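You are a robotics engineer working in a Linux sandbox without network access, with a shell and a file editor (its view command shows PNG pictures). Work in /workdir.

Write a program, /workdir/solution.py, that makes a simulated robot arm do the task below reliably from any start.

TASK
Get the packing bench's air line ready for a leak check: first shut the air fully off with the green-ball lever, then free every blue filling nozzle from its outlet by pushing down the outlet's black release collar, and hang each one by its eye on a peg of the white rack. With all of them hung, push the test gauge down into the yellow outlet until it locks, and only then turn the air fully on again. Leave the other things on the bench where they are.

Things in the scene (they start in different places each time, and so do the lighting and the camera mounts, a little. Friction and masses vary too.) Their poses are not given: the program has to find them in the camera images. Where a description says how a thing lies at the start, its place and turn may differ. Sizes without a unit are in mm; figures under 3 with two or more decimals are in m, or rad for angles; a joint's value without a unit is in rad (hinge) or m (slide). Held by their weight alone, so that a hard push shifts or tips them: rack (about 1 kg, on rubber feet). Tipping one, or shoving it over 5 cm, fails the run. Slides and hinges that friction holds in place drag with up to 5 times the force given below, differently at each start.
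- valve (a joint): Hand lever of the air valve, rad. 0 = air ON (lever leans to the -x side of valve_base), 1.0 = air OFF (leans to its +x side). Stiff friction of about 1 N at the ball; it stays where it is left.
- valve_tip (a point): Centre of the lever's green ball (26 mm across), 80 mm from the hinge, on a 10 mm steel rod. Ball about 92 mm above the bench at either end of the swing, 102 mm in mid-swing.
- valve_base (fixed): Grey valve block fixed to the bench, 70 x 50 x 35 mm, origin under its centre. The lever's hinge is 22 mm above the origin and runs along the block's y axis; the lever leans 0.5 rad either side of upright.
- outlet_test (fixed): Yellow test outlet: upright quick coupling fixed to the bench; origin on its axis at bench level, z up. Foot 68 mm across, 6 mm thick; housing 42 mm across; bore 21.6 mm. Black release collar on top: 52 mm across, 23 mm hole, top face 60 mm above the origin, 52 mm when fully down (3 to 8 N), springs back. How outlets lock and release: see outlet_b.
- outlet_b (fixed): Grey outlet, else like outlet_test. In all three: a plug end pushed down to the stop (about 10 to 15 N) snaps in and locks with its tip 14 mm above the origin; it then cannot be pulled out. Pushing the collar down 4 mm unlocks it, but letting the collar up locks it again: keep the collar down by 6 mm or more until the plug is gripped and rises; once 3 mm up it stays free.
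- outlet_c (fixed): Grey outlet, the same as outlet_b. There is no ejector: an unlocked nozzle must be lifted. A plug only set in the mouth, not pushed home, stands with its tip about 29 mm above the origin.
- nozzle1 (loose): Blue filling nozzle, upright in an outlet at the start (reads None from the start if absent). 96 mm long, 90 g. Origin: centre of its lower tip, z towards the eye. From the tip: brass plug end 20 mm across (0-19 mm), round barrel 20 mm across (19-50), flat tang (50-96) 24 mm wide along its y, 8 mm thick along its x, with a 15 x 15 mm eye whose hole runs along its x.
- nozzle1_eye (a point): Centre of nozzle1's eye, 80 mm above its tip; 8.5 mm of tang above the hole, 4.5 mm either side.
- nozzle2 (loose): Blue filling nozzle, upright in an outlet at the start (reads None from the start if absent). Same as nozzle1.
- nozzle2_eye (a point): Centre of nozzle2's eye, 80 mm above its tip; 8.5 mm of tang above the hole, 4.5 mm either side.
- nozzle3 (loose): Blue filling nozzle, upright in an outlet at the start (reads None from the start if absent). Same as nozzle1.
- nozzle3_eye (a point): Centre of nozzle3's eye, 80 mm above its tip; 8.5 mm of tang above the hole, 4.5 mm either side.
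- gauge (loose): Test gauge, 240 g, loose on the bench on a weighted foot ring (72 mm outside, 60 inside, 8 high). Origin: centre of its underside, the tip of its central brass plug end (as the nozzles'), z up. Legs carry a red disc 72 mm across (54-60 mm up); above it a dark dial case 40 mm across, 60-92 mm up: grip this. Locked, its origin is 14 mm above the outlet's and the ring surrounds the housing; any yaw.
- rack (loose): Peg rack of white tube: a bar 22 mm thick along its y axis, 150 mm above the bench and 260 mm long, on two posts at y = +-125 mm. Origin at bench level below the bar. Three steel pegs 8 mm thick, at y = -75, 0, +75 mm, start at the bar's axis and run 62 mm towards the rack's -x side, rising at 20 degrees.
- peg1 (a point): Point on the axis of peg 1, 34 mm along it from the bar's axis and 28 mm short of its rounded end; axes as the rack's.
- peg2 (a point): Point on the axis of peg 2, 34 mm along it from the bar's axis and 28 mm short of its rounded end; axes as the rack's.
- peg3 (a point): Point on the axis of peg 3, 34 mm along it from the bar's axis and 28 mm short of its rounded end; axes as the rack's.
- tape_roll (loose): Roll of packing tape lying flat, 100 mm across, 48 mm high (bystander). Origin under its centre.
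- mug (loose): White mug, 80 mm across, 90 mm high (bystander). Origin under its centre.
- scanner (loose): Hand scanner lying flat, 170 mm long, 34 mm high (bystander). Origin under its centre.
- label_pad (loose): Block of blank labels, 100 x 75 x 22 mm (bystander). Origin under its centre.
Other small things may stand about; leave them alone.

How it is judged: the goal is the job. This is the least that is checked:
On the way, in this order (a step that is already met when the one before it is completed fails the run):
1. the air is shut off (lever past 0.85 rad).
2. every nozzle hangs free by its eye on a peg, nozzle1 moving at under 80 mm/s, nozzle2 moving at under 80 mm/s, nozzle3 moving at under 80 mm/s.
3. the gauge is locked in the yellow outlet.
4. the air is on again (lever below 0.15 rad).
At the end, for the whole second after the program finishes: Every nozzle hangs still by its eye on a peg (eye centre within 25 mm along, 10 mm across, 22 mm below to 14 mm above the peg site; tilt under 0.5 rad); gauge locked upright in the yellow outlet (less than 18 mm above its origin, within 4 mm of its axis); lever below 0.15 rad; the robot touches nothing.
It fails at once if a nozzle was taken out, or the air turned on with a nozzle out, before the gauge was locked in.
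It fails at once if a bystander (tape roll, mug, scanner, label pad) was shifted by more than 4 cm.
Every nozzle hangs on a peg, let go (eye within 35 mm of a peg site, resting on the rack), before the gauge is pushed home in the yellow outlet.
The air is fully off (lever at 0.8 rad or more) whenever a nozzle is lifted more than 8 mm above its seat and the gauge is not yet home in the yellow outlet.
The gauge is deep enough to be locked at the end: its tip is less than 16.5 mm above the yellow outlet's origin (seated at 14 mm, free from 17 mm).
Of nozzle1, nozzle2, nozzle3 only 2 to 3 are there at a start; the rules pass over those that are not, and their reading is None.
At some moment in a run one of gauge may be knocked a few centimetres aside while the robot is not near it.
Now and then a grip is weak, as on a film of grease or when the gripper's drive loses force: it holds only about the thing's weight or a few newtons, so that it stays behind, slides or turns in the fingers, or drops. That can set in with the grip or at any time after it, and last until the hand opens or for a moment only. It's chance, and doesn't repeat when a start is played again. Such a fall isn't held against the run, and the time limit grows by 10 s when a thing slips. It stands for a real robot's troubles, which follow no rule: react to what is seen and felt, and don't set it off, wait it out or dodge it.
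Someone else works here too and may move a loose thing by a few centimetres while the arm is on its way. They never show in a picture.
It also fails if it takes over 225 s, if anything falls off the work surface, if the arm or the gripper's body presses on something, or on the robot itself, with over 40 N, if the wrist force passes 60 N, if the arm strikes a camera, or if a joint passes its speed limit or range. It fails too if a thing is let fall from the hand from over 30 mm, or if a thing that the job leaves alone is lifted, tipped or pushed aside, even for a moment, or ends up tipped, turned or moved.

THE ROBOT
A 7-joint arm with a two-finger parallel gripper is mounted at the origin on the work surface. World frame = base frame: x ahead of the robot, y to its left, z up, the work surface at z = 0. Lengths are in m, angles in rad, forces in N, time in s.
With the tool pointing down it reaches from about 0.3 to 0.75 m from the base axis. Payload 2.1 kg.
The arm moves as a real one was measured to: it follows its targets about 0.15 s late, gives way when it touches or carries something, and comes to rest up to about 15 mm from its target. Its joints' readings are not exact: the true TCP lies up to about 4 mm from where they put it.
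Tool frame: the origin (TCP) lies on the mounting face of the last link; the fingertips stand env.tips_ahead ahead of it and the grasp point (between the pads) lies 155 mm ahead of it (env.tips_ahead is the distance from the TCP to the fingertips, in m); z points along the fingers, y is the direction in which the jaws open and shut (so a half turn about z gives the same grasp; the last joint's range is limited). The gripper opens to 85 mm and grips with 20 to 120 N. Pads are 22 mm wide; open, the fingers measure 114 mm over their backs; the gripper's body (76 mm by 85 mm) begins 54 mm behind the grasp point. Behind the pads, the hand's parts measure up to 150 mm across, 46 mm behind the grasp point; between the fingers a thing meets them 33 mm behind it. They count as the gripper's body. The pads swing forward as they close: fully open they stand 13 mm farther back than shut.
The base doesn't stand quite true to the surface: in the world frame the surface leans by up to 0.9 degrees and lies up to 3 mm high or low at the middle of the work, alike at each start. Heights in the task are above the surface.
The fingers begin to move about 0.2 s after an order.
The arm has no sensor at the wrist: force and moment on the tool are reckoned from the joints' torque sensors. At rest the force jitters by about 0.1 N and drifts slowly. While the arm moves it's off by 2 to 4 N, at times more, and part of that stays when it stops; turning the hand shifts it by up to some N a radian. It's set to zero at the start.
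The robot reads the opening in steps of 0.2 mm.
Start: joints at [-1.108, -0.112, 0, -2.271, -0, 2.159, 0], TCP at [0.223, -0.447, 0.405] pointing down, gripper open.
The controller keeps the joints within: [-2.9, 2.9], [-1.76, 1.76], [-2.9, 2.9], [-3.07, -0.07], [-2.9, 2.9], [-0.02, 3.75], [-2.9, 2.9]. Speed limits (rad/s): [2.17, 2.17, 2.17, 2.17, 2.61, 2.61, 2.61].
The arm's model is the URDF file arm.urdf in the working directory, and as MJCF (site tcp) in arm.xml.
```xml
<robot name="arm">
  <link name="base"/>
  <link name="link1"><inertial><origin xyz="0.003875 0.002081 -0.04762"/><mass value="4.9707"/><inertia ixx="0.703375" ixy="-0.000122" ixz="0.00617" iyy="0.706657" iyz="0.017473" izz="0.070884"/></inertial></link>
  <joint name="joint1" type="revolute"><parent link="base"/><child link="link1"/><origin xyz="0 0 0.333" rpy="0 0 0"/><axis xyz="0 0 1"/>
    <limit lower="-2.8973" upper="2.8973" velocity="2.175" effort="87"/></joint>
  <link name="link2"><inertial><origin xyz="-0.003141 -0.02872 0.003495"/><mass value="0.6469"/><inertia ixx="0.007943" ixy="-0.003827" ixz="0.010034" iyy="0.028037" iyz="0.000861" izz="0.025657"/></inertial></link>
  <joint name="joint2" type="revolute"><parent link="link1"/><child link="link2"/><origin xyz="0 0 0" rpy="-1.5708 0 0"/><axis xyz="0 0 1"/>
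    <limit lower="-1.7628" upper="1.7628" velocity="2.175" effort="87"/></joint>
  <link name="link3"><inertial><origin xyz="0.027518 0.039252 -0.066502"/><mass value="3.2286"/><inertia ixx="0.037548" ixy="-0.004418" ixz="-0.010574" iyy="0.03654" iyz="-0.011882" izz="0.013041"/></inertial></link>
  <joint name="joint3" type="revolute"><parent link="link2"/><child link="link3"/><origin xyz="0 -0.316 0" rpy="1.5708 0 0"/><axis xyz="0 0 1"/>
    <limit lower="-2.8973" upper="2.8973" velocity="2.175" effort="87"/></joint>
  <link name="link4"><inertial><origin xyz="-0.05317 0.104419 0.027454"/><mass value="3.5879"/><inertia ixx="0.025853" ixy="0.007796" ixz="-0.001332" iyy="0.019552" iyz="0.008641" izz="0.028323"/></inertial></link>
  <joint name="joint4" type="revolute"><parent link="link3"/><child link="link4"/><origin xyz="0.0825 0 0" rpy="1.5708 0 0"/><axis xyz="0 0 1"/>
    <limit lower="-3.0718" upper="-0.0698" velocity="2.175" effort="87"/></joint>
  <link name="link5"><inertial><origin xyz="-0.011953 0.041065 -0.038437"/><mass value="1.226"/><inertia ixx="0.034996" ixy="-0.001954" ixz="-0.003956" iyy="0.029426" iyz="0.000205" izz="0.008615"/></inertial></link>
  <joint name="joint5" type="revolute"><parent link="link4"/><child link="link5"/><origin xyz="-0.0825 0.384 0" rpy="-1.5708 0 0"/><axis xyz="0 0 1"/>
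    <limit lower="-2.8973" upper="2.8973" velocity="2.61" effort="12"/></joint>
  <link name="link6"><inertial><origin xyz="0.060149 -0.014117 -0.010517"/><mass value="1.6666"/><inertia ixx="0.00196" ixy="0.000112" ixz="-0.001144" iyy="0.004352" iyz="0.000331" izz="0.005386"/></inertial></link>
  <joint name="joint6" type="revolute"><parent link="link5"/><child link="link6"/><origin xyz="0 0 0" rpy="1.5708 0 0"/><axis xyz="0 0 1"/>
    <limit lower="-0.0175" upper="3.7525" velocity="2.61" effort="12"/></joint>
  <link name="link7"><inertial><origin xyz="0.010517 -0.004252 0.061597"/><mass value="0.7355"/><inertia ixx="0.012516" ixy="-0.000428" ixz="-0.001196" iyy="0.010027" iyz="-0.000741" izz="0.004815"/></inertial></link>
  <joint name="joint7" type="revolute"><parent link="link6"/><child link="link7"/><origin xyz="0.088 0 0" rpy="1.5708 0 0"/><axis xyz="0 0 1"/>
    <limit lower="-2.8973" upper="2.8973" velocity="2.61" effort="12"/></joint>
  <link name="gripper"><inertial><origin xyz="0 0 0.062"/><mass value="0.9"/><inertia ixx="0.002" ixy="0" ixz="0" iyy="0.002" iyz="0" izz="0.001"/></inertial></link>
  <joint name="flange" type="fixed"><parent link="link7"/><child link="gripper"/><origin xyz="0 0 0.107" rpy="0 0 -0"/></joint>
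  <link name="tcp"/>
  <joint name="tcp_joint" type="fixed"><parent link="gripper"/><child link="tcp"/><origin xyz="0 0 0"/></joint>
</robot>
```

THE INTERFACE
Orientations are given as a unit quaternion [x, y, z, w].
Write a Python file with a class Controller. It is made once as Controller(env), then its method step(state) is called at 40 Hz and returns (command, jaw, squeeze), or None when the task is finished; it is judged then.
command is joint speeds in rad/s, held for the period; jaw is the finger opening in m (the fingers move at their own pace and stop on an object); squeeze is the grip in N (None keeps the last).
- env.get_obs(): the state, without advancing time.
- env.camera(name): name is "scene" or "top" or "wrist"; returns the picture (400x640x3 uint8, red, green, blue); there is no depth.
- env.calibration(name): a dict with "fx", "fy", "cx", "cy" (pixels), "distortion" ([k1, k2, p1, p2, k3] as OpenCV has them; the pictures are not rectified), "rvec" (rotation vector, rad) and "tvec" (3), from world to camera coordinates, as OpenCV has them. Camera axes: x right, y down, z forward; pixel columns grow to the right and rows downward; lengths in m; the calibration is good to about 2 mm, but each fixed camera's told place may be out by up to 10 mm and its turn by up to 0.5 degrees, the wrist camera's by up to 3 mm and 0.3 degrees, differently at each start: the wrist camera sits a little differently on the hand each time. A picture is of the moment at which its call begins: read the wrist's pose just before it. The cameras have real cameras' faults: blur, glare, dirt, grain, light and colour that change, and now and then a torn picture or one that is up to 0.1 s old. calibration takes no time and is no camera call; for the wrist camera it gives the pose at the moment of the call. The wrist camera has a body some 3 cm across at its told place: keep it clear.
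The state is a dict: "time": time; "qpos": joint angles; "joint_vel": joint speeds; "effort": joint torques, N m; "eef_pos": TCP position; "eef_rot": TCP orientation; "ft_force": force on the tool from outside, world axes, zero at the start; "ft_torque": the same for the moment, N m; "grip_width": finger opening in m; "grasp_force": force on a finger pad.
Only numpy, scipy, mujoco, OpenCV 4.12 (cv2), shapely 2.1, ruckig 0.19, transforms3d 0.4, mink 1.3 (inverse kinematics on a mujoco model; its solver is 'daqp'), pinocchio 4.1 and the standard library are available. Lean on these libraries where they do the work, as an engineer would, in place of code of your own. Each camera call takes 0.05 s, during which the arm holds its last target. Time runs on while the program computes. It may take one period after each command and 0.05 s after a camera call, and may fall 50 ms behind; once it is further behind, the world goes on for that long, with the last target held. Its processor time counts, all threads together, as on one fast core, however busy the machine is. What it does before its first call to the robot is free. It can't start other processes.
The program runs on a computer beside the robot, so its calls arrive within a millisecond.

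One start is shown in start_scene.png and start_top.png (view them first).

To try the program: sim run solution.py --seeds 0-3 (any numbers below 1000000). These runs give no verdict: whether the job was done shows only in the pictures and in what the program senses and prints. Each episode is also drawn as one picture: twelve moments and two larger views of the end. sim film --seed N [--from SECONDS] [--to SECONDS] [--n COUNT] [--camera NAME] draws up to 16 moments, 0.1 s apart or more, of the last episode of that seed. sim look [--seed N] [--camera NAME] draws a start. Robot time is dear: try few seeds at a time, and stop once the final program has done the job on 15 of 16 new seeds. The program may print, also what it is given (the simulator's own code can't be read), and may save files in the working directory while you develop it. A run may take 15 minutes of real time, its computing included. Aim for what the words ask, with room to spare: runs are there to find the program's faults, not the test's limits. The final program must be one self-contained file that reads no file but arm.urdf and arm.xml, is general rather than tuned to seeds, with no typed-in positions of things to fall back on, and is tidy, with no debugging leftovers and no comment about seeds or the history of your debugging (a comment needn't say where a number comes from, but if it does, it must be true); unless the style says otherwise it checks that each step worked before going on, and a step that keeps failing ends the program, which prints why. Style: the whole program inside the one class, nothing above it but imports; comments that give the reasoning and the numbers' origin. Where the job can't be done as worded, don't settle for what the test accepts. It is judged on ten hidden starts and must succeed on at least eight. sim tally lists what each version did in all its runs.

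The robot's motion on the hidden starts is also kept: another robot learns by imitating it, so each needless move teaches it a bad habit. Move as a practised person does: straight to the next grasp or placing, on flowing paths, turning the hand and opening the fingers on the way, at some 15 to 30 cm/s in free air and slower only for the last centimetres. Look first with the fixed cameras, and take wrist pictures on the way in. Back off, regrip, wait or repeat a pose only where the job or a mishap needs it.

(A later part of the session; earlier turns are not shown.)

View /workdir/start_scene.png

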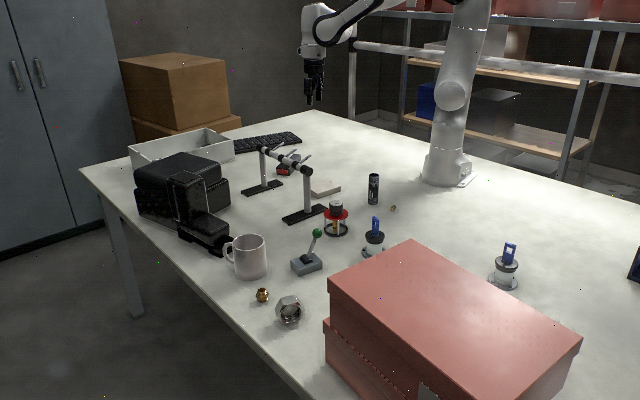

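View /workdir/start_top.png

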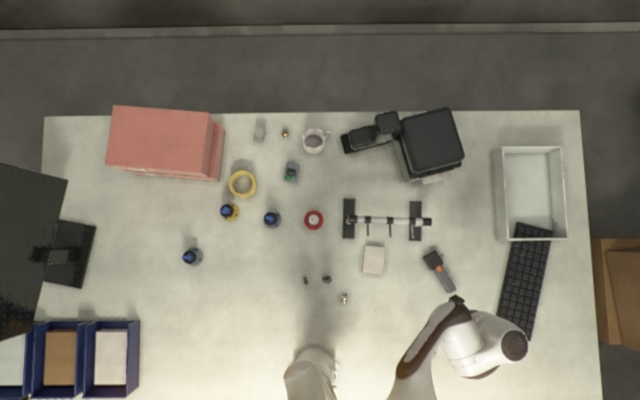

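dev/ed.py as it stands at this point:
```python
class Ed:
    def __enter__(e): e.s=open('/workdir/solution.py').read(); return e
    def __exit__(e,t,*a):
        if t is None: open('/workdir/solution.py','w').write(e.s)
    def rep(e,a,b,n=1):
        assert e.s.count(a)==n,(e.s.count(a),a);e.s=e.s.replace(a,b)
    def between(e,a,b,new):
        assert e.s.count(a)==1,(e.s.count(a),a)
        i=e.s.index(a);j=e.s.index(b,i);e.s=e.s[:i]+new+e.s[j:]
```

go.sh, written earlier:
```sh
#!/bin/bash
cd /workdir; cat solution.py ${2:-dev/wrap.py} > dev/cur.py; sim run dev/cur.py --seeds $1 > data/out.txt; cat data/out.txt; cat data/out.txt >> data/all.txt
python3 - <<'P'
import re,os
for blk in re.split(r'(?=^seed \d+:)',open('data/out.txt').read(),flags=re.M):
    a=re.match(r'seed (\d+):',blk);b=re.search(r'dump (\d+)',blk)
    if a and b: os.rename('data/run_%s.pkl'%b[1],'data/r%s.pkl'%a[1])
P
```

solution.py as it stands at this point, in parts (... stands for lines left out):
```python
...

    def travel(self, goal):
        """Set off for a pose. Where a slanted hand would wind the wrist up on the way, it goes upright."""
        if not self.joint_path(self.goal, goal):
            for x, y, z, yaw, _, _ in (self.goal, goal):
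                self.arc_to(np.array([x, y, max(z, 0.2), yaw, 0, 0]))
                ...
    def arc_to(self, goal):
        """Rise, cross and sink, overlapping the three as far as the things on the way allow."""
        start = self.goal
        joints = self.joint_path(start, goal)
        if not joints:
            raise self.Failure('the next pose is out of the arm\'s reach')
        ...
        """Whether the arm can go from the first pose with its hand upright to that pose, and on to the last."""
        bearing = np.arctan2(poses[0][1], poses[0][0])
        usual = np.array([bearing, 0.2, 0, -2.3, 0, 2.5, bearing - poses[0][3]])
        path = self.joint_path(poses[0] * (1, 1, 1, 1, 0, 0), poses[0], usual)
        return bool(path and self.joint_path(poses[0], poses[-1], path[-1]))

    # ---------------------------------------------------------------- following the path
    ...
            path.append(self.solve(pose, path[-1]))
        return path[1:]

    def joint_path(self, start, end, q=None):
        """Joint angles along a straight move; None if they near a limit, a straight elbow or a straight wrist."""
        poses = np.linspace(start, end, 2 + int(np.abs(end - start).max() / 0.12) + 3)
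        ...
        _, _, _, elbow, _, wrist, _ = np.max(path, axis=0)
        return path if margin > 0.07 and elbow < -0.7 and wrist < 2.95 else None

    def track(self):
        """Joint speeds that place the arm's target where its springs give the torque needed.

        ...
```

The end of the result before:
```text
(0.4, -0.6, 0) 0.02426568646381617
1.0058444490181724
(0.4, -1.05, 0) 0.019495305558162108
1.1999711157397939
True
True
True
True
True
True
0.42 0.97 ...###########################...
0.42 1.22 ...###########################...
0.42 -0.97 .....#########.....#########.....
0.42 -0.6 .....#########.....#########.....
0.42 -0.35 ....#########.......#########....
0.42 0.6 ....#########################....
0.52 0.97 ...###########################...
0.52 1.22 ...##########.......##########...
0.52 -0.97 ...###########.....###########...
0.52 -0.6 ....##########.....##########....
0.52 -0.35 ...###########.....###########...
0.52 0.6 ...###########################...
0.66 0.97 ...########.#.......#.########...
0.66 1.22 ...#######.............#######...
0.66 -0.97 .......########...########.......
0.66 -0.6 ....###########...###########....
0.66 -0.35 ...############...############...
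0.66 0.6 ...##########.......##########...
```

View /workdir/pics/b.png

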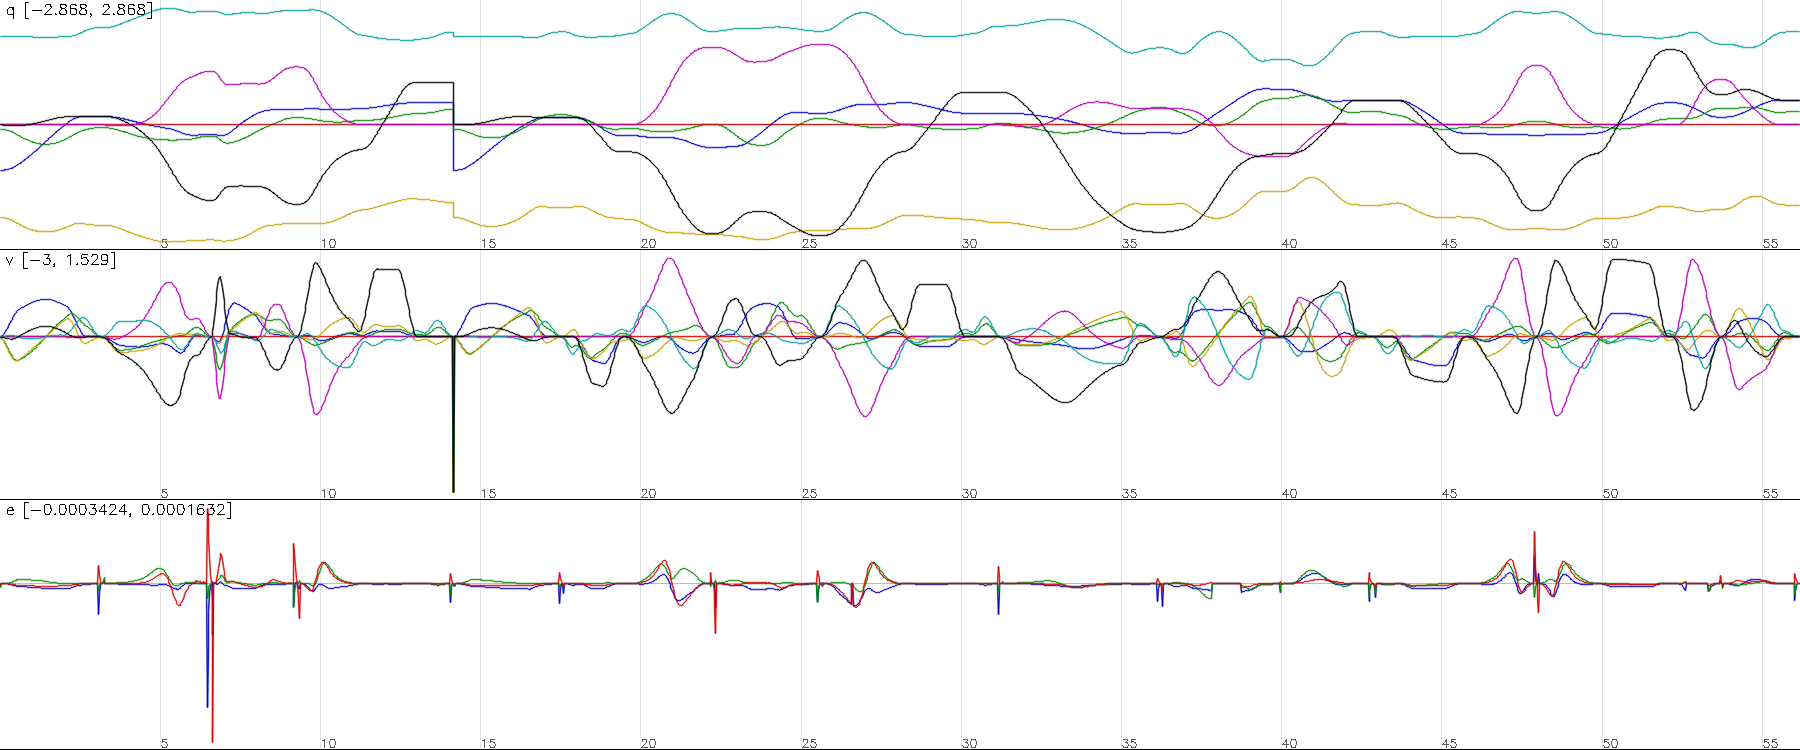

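```bash
cd /workdir && python3 - <<'EOF'
import sys;sys.path.insert(0,'dev')
from ed import Ed
with Ed() as e:
    e.between("    def joint_path(self","    def track(self):",'''    def joint_path(self, start, end, q, spare=0.):
        """Joint angles along a straight move; None if they jump, or near a limit, a straight elbow or a straight wrist."""
        path = self.solve_path(np.linspace(start, end, 5 + int(np.abs(end - start).max() / 0.12)), q)
        low, high = self.model.jnt_range.T
        high = np.minimum(high, [3, 3, 3, -0.5, 3, 3.1, 3])
        margin = np.minimum(path - low, high - path).min()
        return path if margin > 0.065 + spare and np.abs(np.diff(path, axis=0)).max() < 0.8 else None

''')
    e.rep("self.joint_path(self.goal, goal)","self.joint_path(self.goal, goal, self.solved, 0.04)")
    e.rep("self.joint_path(start, goal)","self.joint_path(start, goal, self.solved)")
    e.rep("poses[0], usual)","poses[0], usual, 0.1)")
    e.rep("poses[-1], path[-1]))","poses[-1], path[-1], 0.05))")
EOF
python3 dev/t14.py | head -12; dev/go.sh 2,4,14
```

```text
(0.4, -0.6, 0) 0.02426568646381617
1.0058444490181724
(0.4, -1.05, 0) 0.019495305558162108
1.1999711157397939
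True
True
True
True
True
True
0.42 0.97 ....#########################....
0.42 1.22 ....#########################....
seed 2: ran (45.94 s, 0.62 s of it while the program computed)
  peaks (forces smoothed over 0.04 s; joint_speed as a share of its limit): {'wrist_N': 25.54, 'joint_speed': 0.57}; upsets: ['rack was moved 19 mm at 14.0 s', 'gauge knocked at 40.0 s']
  printed:
      0.1 s  2 nozzles seen
      4.5 s     grip 24.2 mm 28 N, z over outlet 84.5
      6.4 s  air off, lever at 0.98 rad
      9.6 s     grip 23.7 mm 31 N, z over outlet 52.0
     10.8 s     hold [-0.6, -0.0, 133.2] pitch -0.00 shift 1.9 good 0.34
     13.8 s     hold [-1.5, 0.2, 131.9] pitch -0.01 shift 1.6 good 0.45
     14.3 s  the rack has been moved
     14.3 s  the eye is not on the peg: backing off
     16.4 s     hold [-2.1, 0.3, 131.1] pitch -0.01 shift 1.0 good 0.47
     19.1 s  nozzle hung
     24.1 s     grip 23.5 mm 32 N, z over outlet 52.8
     25.1 s     hold [-1.7, -0.1, 131.9] pitch -0.01 shift 0.3 good 0.38
     28.2 s     hold [-1.9, -0.2, 131.4] pitch -0.01 shift 0.6 good 0.36
     30.9 s  nozzle hung
     33.7 s     grip 38.4 mm 62 N, z over outlet 73.0
     34.2 s     hold [-0.0, 0.3, 238.4] pitch 0.01 shift 2.7 good 0.92
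     36.2 s     hold [0.4, 0.2, 237.1] pitch -0.01 shift 1.4 good 0.87
     38.6 s     hold [-0.5, -0.2, 236.7] pitch 0.00 shift 1.0 good 0.73
     38.6 s  gauge locked at 17 mm
     41.7 s     grip 24.2 mm 28 N, z over outlet 91.5
     43.6 s  air on, lever at 0.00 rad
     44.1 s  done
    dump 17988
seed 4: ran (63.48 s, 0.88 s of it while the program computed)
  peaks (forces smoothed over 0.04 s; joint_speed as a share of its limit): {'wrist_N': 22.14, 'joint_speed': 0.57}
  printed:
      0.1 s  3 nozzles seen
      4.2 s     grip 24.2 mm 28 N, z over outlet 84.6
      6.1 s  air off, lever at 0.99 rad
      6.1 s  the gauge stands where the nozzles must pass: moving it aside
     10.8 s     grip 38.4 mm 62 N, z over outlet 73.5
     14.0 s     hold [-44.8, -0.1, 226.3] pitch 0.62 shift 0.5 good 0.79
     21.1 s     grip 23.9 mm 28 N, z over outlet 52.0
     22.1 s     hold [-1.7, 0.2, 131.2] pitch -0.01 shift 0.5 good 0.54
     25.1 s     hold [-1.3, 0.5, 131.2] pitch -0.01 shift 0.5 good 0.60
     27.8 s  nozzle hung
     31.9 s     grip 23.5 mm 32 N, z over outlet 53.3
     32.9 s     hold [-2.6, 0.3, 130.5] pitch -0.01 shift 1.2 good 0.42
     35.6 s     hold [-3.4, 0.1, 130.1] pitch -0.02 shift 0.8 good 0.57
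     38.3 s  nozzle hung
     42.7 s     grip 23.5 mm 30 N, z over outlet 54.0
     43.7 s     hold [-3.0, 0.5, 131.3] pitch -0.01 shift 0.8 good 0.51
     46.5 s     hold [-2.9, 0.4, 131.0] pitch -0.01 shift 0.3 good 0.50
     49.2 s  nozzle hung
     52.0 s     grip 38.4 mm 61 N, z over outlet 71.7
     52.6 s     hold [1.5, 0.7, 240.3] pitch -0.02 shift 1.6 good 0.87
     53.8 s     hold [1.1, 0.6, 239.6] pitch -0.01 shift 0.8 good 0.93
     56.1 s     hold [-0.3, 0.9, 240.1] pitch 0.01 shift 1.4 good 0.86
     56.1 s  gauge locked at 14 mm
     59.0 s     grip 24.2 mm 29 N, z over outlet 93.3
     60.9 s  air on, lever at 0.01 rad
     61.4 s  done
    dump 17989
seed 14: ran (58.6 s, 0.68 s of it while the program computed)
  peaks (forces smoothed over 0.04 s; joint_speed as a share of its limit): {'wrist_N': 21.51, 'joint_speed': 0.68}; upsets: ['gauge knocked at 21.0 s']
  printed:
      0.1 s  2 nozzles seen
      4.4 s     grip 24.2 mm 28 N, z over outlet 84.6
      6.2 s  air off, lever at 0.99 rad
      6.2 s  the gauge stands where the nozzles must pass: moving it aside
     12.7 s     grip 38.2 mm 63 N, z over outlet 73.6
     16.7 s     hold [-69.5, 0.0, 197.1] pitch 1.04 shift 3.4 good 0.68
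     26.2 s     grip 23.5 mm 31 N, z over outlet 51.0
     27.2 s     hold [-3.0, 0.1, 130.3] pitch -0.04 shift 2.0 good 0.53
     29.9 s     hold [-3.0, 0.0, 130.1] pitch -0.03 shift 0.2 good 0.53
     32.6 s  nozzle hung
     37.6 s     grip 23.9 mm 29 N, z over outlet 52.3
     38.6 s     hold [-2.0, 0.5, 131.9] pitch -0.01 shift 0.5 good 0.41
     41.7 s     hold [-1.6, 0.5, 131.7] pitch -0.01 shift 0.4 good 0.49
     44.4 s  nozzle hung
     47.5 s     grip 38.2 mm 60 N, z over outlet 72.9
     48.1 s     hold [0.9, 0.2, 242.6] pitch -0.01 shift 1.8 good 0.93
     49.2 s     hold [0.8, -0.0, 242.0] pitch -0.01 shift 0.7 good 0.92
     51.5 s     hold [-0.5, 0.1, 241.6] pitch 0.00 shift 1.4 good 0.83
     51.5 s  gauge locked at 14 mm
     54.3 s     grip 24.2 mm 28 N, z over outlet 89.5
     56.2 s  air on, lever at 0.00 rad
     56.7 s  done
    dump 17990
seed 2 drawn, picture: /workdir/pics/film_53_2.png
seed 4 drawn, picture: /workdir/pics/film_53_4.png
seed 14 drawn, picture: /workdir/pics/film_53_14.png
3 run
```

View /workdir/pics/film_53_14.png

```bash
cd /workdir && python3 dev/rep.py 2 0 46 | cut -c1-170; sim tally | tail -2
```

View /workdir/pics/b.png

View /workdir/pics/a.png

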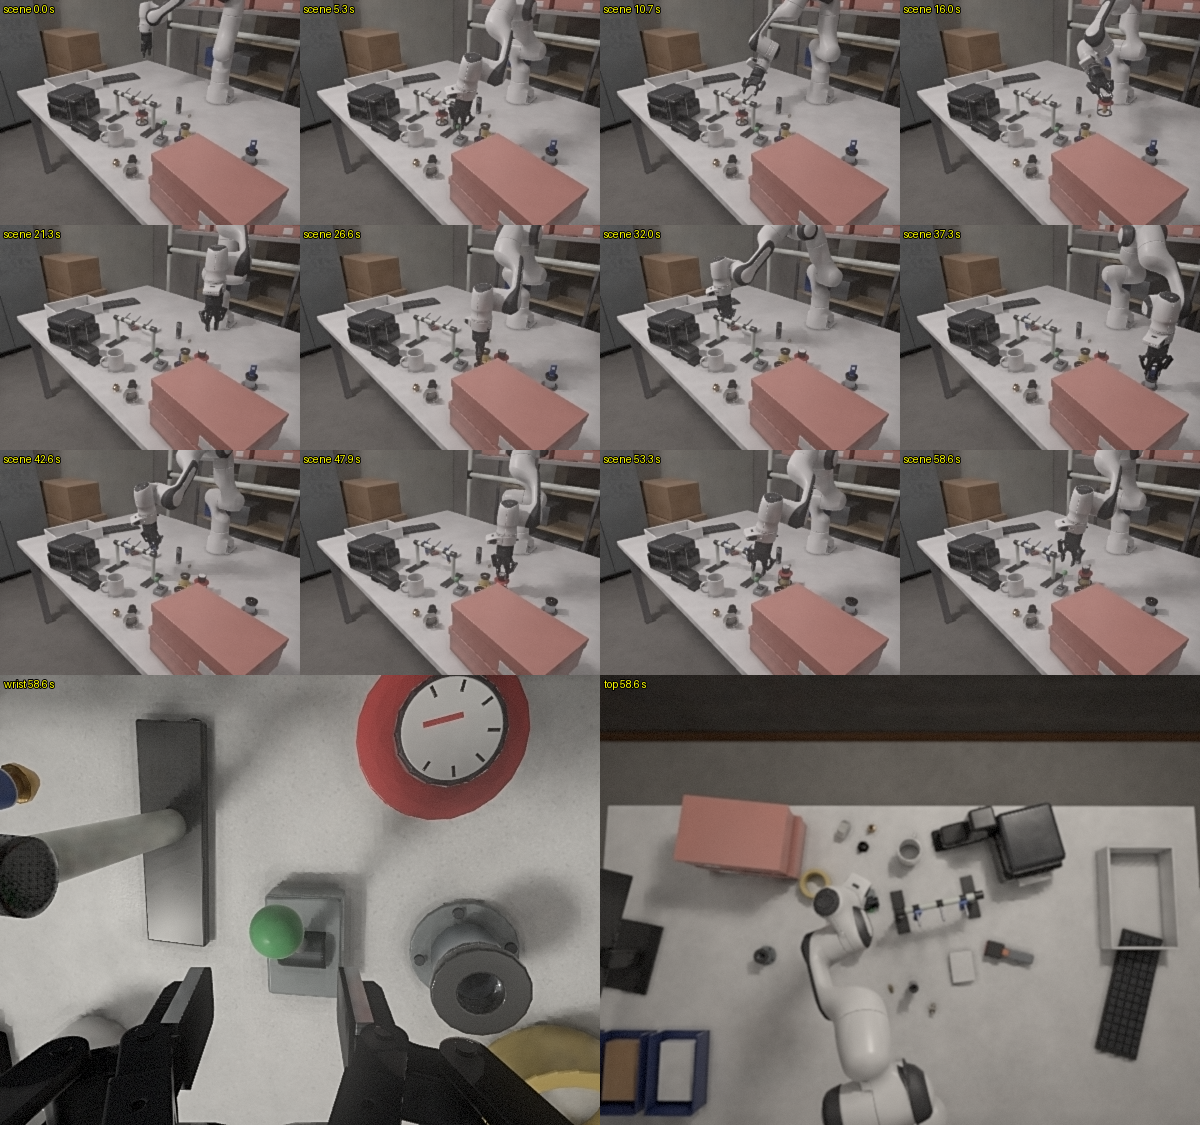

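```text
mount [ 1.8 -0.9  0.8]
  2.9 #1 lever  1 v0.28 est [608.  132.4  92.5] [-0.  0. -0.] fit-est [-0.6 -2.6 -1.3] 0.80 n39 sq [ 0.2 -0.  -0.  -0.2 -0.  -0.1] sz0.0 sh [-0.3 -0.4  0.4]
  3.1 #2 lever  1 v0.28 est [606.9 131.   92.5] [-0.  0. -0.] fit-est [-0.4 -1.4 -0.8] 0.85 n38 sq [-0.3 -0.  -1.   0.2  0.1 -0.1] sz0.1 sh [-0.3 -0.4  0.3]
  3.4 #3 lever  1 v0.25 est [605.4 129.2  92.8] [-0.  0. -0.] fit-est [ 0.4  0.7 -0.4] 0.88 n41 sq [-0.9 -0.4 -2.   0.9  1.5 -0. ] sz0.1 sh [-0.1 -0.2  0.2]
  3.9 #4 lever  1 v0.10 est [605.2 130.9  93.7] [-0. -0.  0.] fit-est [-1.4  0.6  3.3] 0.80 n56 sq [-0.9 -1.  -2.4  1.1  4.1 -0.2] sz-0.0 sh [ 0.5  0.5 -0.4]
  6.4 #5 lever  1 v0.07 est [675.6 109.4  94.1] [ 0.  -0.1  0.1] fit-est [-0.6  0.2  3. ] 0.63 n72 sq [-0.8 -1.  -2.4  0.9  3.8 -0.4] sz-0.0 sh [ 1.2  1.4 -1. ]
  7.3 #6 outlet 1 v0.28 est [529.4 189.8  69.2] [-14.4  -0.4  -0.7] fit-est [-1.2  0.6 -2.7] 0.75 n152 sq [ 1.2 -2.  -2.7  1.2  4.  -0.4] sz0.9 sh [  1.3 -10.4  -5.3]
  7.4 #7 outlet 1 v0.19 est [528.3 189.9  69.4] [-14.8  -0.1  -0.6] fit-est [ 1.5 -0.3 -1.8] 0.88 n148 sq [ 0.6 -1.5 -2.8  1.2  3.8 -0.4] sz0.9 sh [ 1.4 -9.  -2. ]
  7.9 #8 outlet 1 v0.06 est [530.1 189.2  69.9] [-15.8  -0.3  -0.6] fit-est [ 0.2 -0.  -2. ] 0.85 n175 sq [ 0.3 -1.8 -3.8  0.6  2.7 -0.3] sz1.0 sh [ 1.5 -8.4 -4.8]
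 11.9 #13 rack   1 v0.28 est [ 547.7 -301.3  163.5] [-3.7 -0.2 -0.4] fit-est [-0.4  2.7  0.5] 0.94 n121 sq [ 0.3 -1.4 -4.1  0.6  2.4 -0.4] sz-0.0 sh [ 1.3 -7.1 -4.5]
 12.1 #14 rack   1 v0.27 est [ 547.8 -300.8  163.5] [-3.7 -0.2 -0.4] fit-est [-0.2  2.1  0.6] 0.98 n123 sq [ 0.2 -1.3 -4.1  0.6  2.4 -0.3] sz-0.1 sh [ 1.3 -7.  -4.1]
 12.3 #15 rack   1 v0.27 est [ 548.  -300.8  163.2] [-3.7 -0.1 -0.4] fit-est [ 0.5  1.5 -0.6] 0.90 n210 sq [ 0.7 -1.1 -4.3  0.7  2.5 -0.4] sz-0.0 sh [ 1.2 -6.6 -3. ]
 13.2 #16 rack   1 v0.06 est [ 548.5 -299.3  163.2] [-3.7 -0.  -0.4] fit-est [ 0.4  0.2 -0.6] 0.94 n190 sq [ 1.3 -0.7 -5.9  0.5  1.7 -0.4] sz0.1 sh [ 1.1 -7.3 -2.2]
 15.4 #20 rack   1 v0.13 est [ 566.4 -309.4  163.4] [-4.2 -0.  -0.5] fit-est [-2.2  0.5 -1.6] 0.92 n93 sq [ 1.2 -0.7 -5.9  0.5  1.5 -0.4] sz0.1 sh [ 1.1 -7.5 -1.9]
 15.6 #21 rack   1 v0.06 est [ 566.1 -309.4  163.6] [-4.   0.  -0.5] fit-est [-0.9  0.8  0.1] 0.93 n158 sq [ 1.  -0.6 -6.   0.8  1.9 -0.3] sz0.1 sh [ 1.1 -8.2 -1.5]
 15.8 #22 rack   1 v0.12 est [ 565.9 -308.9  162.9] [-3.9  0.1 -0.5] fit-est [-0.4  1.2 -0.5] 0.93 n182 sq [ 1.4 -0.5 -6.   1.2  2.4 -0.1] sz0.1 sh [ 1.  -8.  -0.9]
 21.3 #27 yellow 1 v0.28 est [443.8 252.6  69.3] [-41.8  -0.1  -0.4] fit-est [-0.2  0.6 -0.7] 0.87 n191 sq [ 1.7 -1.1 -6.1  0.9  2.4  0.1] sz0.7 sh [ 1.1 -7.3 -2.1]
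 21.4 #28 yellow 1 v0.27 est [443.7 252.8  69. ] [-42.4  -0.2  -0.3] fit-est [ 0.1  1.5 -2.2] 0.90 n185 sq [ 1.9 -1.2 -6.2  1.   2.3  0. ] sz0.7 sh [ 1.  -7.4 -3.3]
 21.6 #29 yellow 1 v0.27 est [443.8 252.8  68.8] [-42.6  -0.2  -0.3] fit-est [ 0.5  1.7 -3.3] 0.88 n185 sq [ 1.7 -1.  -6.3  1.1  2.2 -0. ] sz0.8 sh [ 0.9 -7.8 -3.6]
 21.9 #30 yellow 1 v0.17 est [444.  252.5  68.7] [-42.6  -0.3  -0.3] fit-est [ 0.6  1.5 -3.6] 0.88 n194 sq [ 1.6 -1.  -6.   1.6  1.8 -0. ] sz0.8 sh [ 0.9 -8.  -3.8]
 22.1 #31 yellow 1 v0.13 est [444.  253.9  68.2] [-42.8  -0.3  -0.3] fit-est [ 0.4  0.  -1.9] 0.91 n214 sq [ 1.2 -0.8 -5.9  1.4  0.9  0. ] sz0.8 sh [ 0.8 -8.5 -4.3]
 22.5 #32 yellow 1 v0.02 est [443.9 254.1  67.9] [-43.1  -0.5  -0.3] fit-est [-0.1  0.1 -0.4] 0.87 n244 sq [-0.7 -0.7 -5.4 -0.4  1.8 -0. ] sz0.7 sh [  0.7 -10.1  -5.6]
 27.2 #35 rack   1 v0.09 est [ 565.3 -308.7  163. ] [-3.8 -0.1 -0.7] fit-est [-0.3  0.4  0.3] 0.99 n75 sq [-0.6 -0.6 -5.7 -0.3  1.6 -0.1] sz0.1 sh [  0.7 -10.   -5.6]
 27.4 #36 rack   1 v0.06 est [ 565.3 -308.5  163. ] [-3.8 -0.1 -0.7] fit-est [-0.2  0.1  0.5] 0.99 n69 sq [-0.5 -0.6 -5.7 -0.3  1.6 -0.1] sz0.1 sh [ 0.6 -9.9 -5.7]
 27.7 #37 rack   1 v0.02 est [ 565.3 -308.5  163. ] [-3.8 -0.1 -0.7] fit-est [ 0.1 -0.  -0. ] 0.94 n37 sq [-0.5 -0.6 -5.7 -0.4  1.5 -0.2] sz0.1 sh [ 0.6 -9.9 -5.7]
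 31.6 #42 gauge  1 v0.23 est [595.3 -11.5  60.2] [ 0.  -0.3 -0.6] fit-est [ 0.4 -0.9 -3. ] 0.92 n74 sq [-0.2 -0.6 -5.9  0.   1.5 -0.7] sz0.5 sh [ 0.3 -9.7 -5.4]
 31.8 #43 gauge  1 v0.27 est [595.2 -11.6  60. ] [ 0.  -0.3 -0.6] fit-est [ 0.1 -1.3 -2.2] 0.92 n76 sq [-0.2 -0.6 -5.9  0.   1.5 -0.8] sz0.6 sh [ 0.2 -9.7 -5.2]
 32.0 #44 gauge  1 v0.27 est [594.9 -12.4  59.9] [-0.  -0.3 -0.6] fit-est [ 0.1 -0.8 -1.9] 0.95 n85 sq [-0.2 -0.7 -6.1  0.1  1.4 -0.7] sz0.6 sh [ 0.2 -9.8 -5.2]
 32.2 #45 gauge  1 v0.19 est [594.8 -12.7  59.9] [-0.  -0.3 -0.6] fit-est [-0.  -0.7 -0.5] 0.97 n99 sq [-0.2 -0.6 -6.3  0.3  1.5 -0.7] sz0.6 sh [ 0.2 -9.8 -5.2]
 32.6 #46 gauge  1 v0.09 est [594.7 -12.5  60. ] [-0.  -0.3 -0.6] fit-est [ 0.2 -0.1  0.4] 0.96 n107 sq [-0.2 -0.6 -6.4  0.2  2.  -1. ] sz0.5 sh [ 0.2 -9.8 -5.1]
 35.3 #48 yellow 1 v0.27 est [444.  254.1  67.5] [-43.1  -0.4  -0.3] fit-est [-0.6  1.9 -1.8] 0.88 n160 sq [-0.2 -0.7 -6.4  0.3  2.  -1. ] sz0.6 sh [ 0.2 -9.8 -5. ]
 35.6 #49 yellow 1 v0.27 est [444.1 254.2  67.4] [-43.1  -0.5  -0.3] fit-est [-0.3  1.8 -2.4] 0.93 n157 sq [-0.1 -0.6 -6.4  0.4  2.1 -1.1] sz0.6 sh [ 0.2 -9.9 -5. ]
 35.8 #50 yellow 1 v0.24 est [444.  254.1  67.4] [-43.1  -0.5  -0.3] fit-est [ 0.1  0.6 -2.5] 0.92 n112 sq [-0.1 -0.4 -6.6  0.1  1.8 -1.1] sz0.6 sh [ 0.2 -9.9 -5. ]
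 40.5 #53 lever  1 v0.16 est [676.  109.   92.7] [ 0.  -0.3 -0.6] fit-est [ 0.3 -0.3  1.3] 0.87 n51 sq [-0.1 -0.4 -6.6  0.   1.7 -1.1] sz-0.3 sh [ 0.3 -9.9 -5. ]
 40.8 #54 lever  1 v0.05 est [676.6 108.5  93.6] [ 0.  -0.3 -0.6] fit-est [-1.7  0.8  5. ] 0.84 n54 sq [ 0.  -0.3 -6.6  0.   1.8 -1.2] sz-0.4 sh [ 0.4 -9.7 -5.1]
 41.0 #55 lever  1 v0.04 est [676.4 108.7  94.2] [ 0.  -0.3 -0.6] fit-est [-1.8  0.9  4.8] 0.80 n59 sq [ 0.1 -0.3 -6.6 -0.3  1.6 -1.4] sz-0.5 sh [ 0.5 -9.6 -5.2]
 43.6 #56 lever  1 v0.06 est [603.9 131.5  93.7] [ 0.  -0.3 -0.6] fit-est [-0.7  0.3  1.6] 0.48 n71 sq [ 0.1 -0.3 -6.6 -0.3  1.6 -1.5] sz-0.5 sh [ 0.6 -9.6 -5.2]
version 10, dev/cur.py: 3 runs, on seeds 2,4,14; peak wrist force 26 N, highest fall 0 mm, largest shift of a thing to be left alone 0 mm
The program as it stands hasn't run.
```

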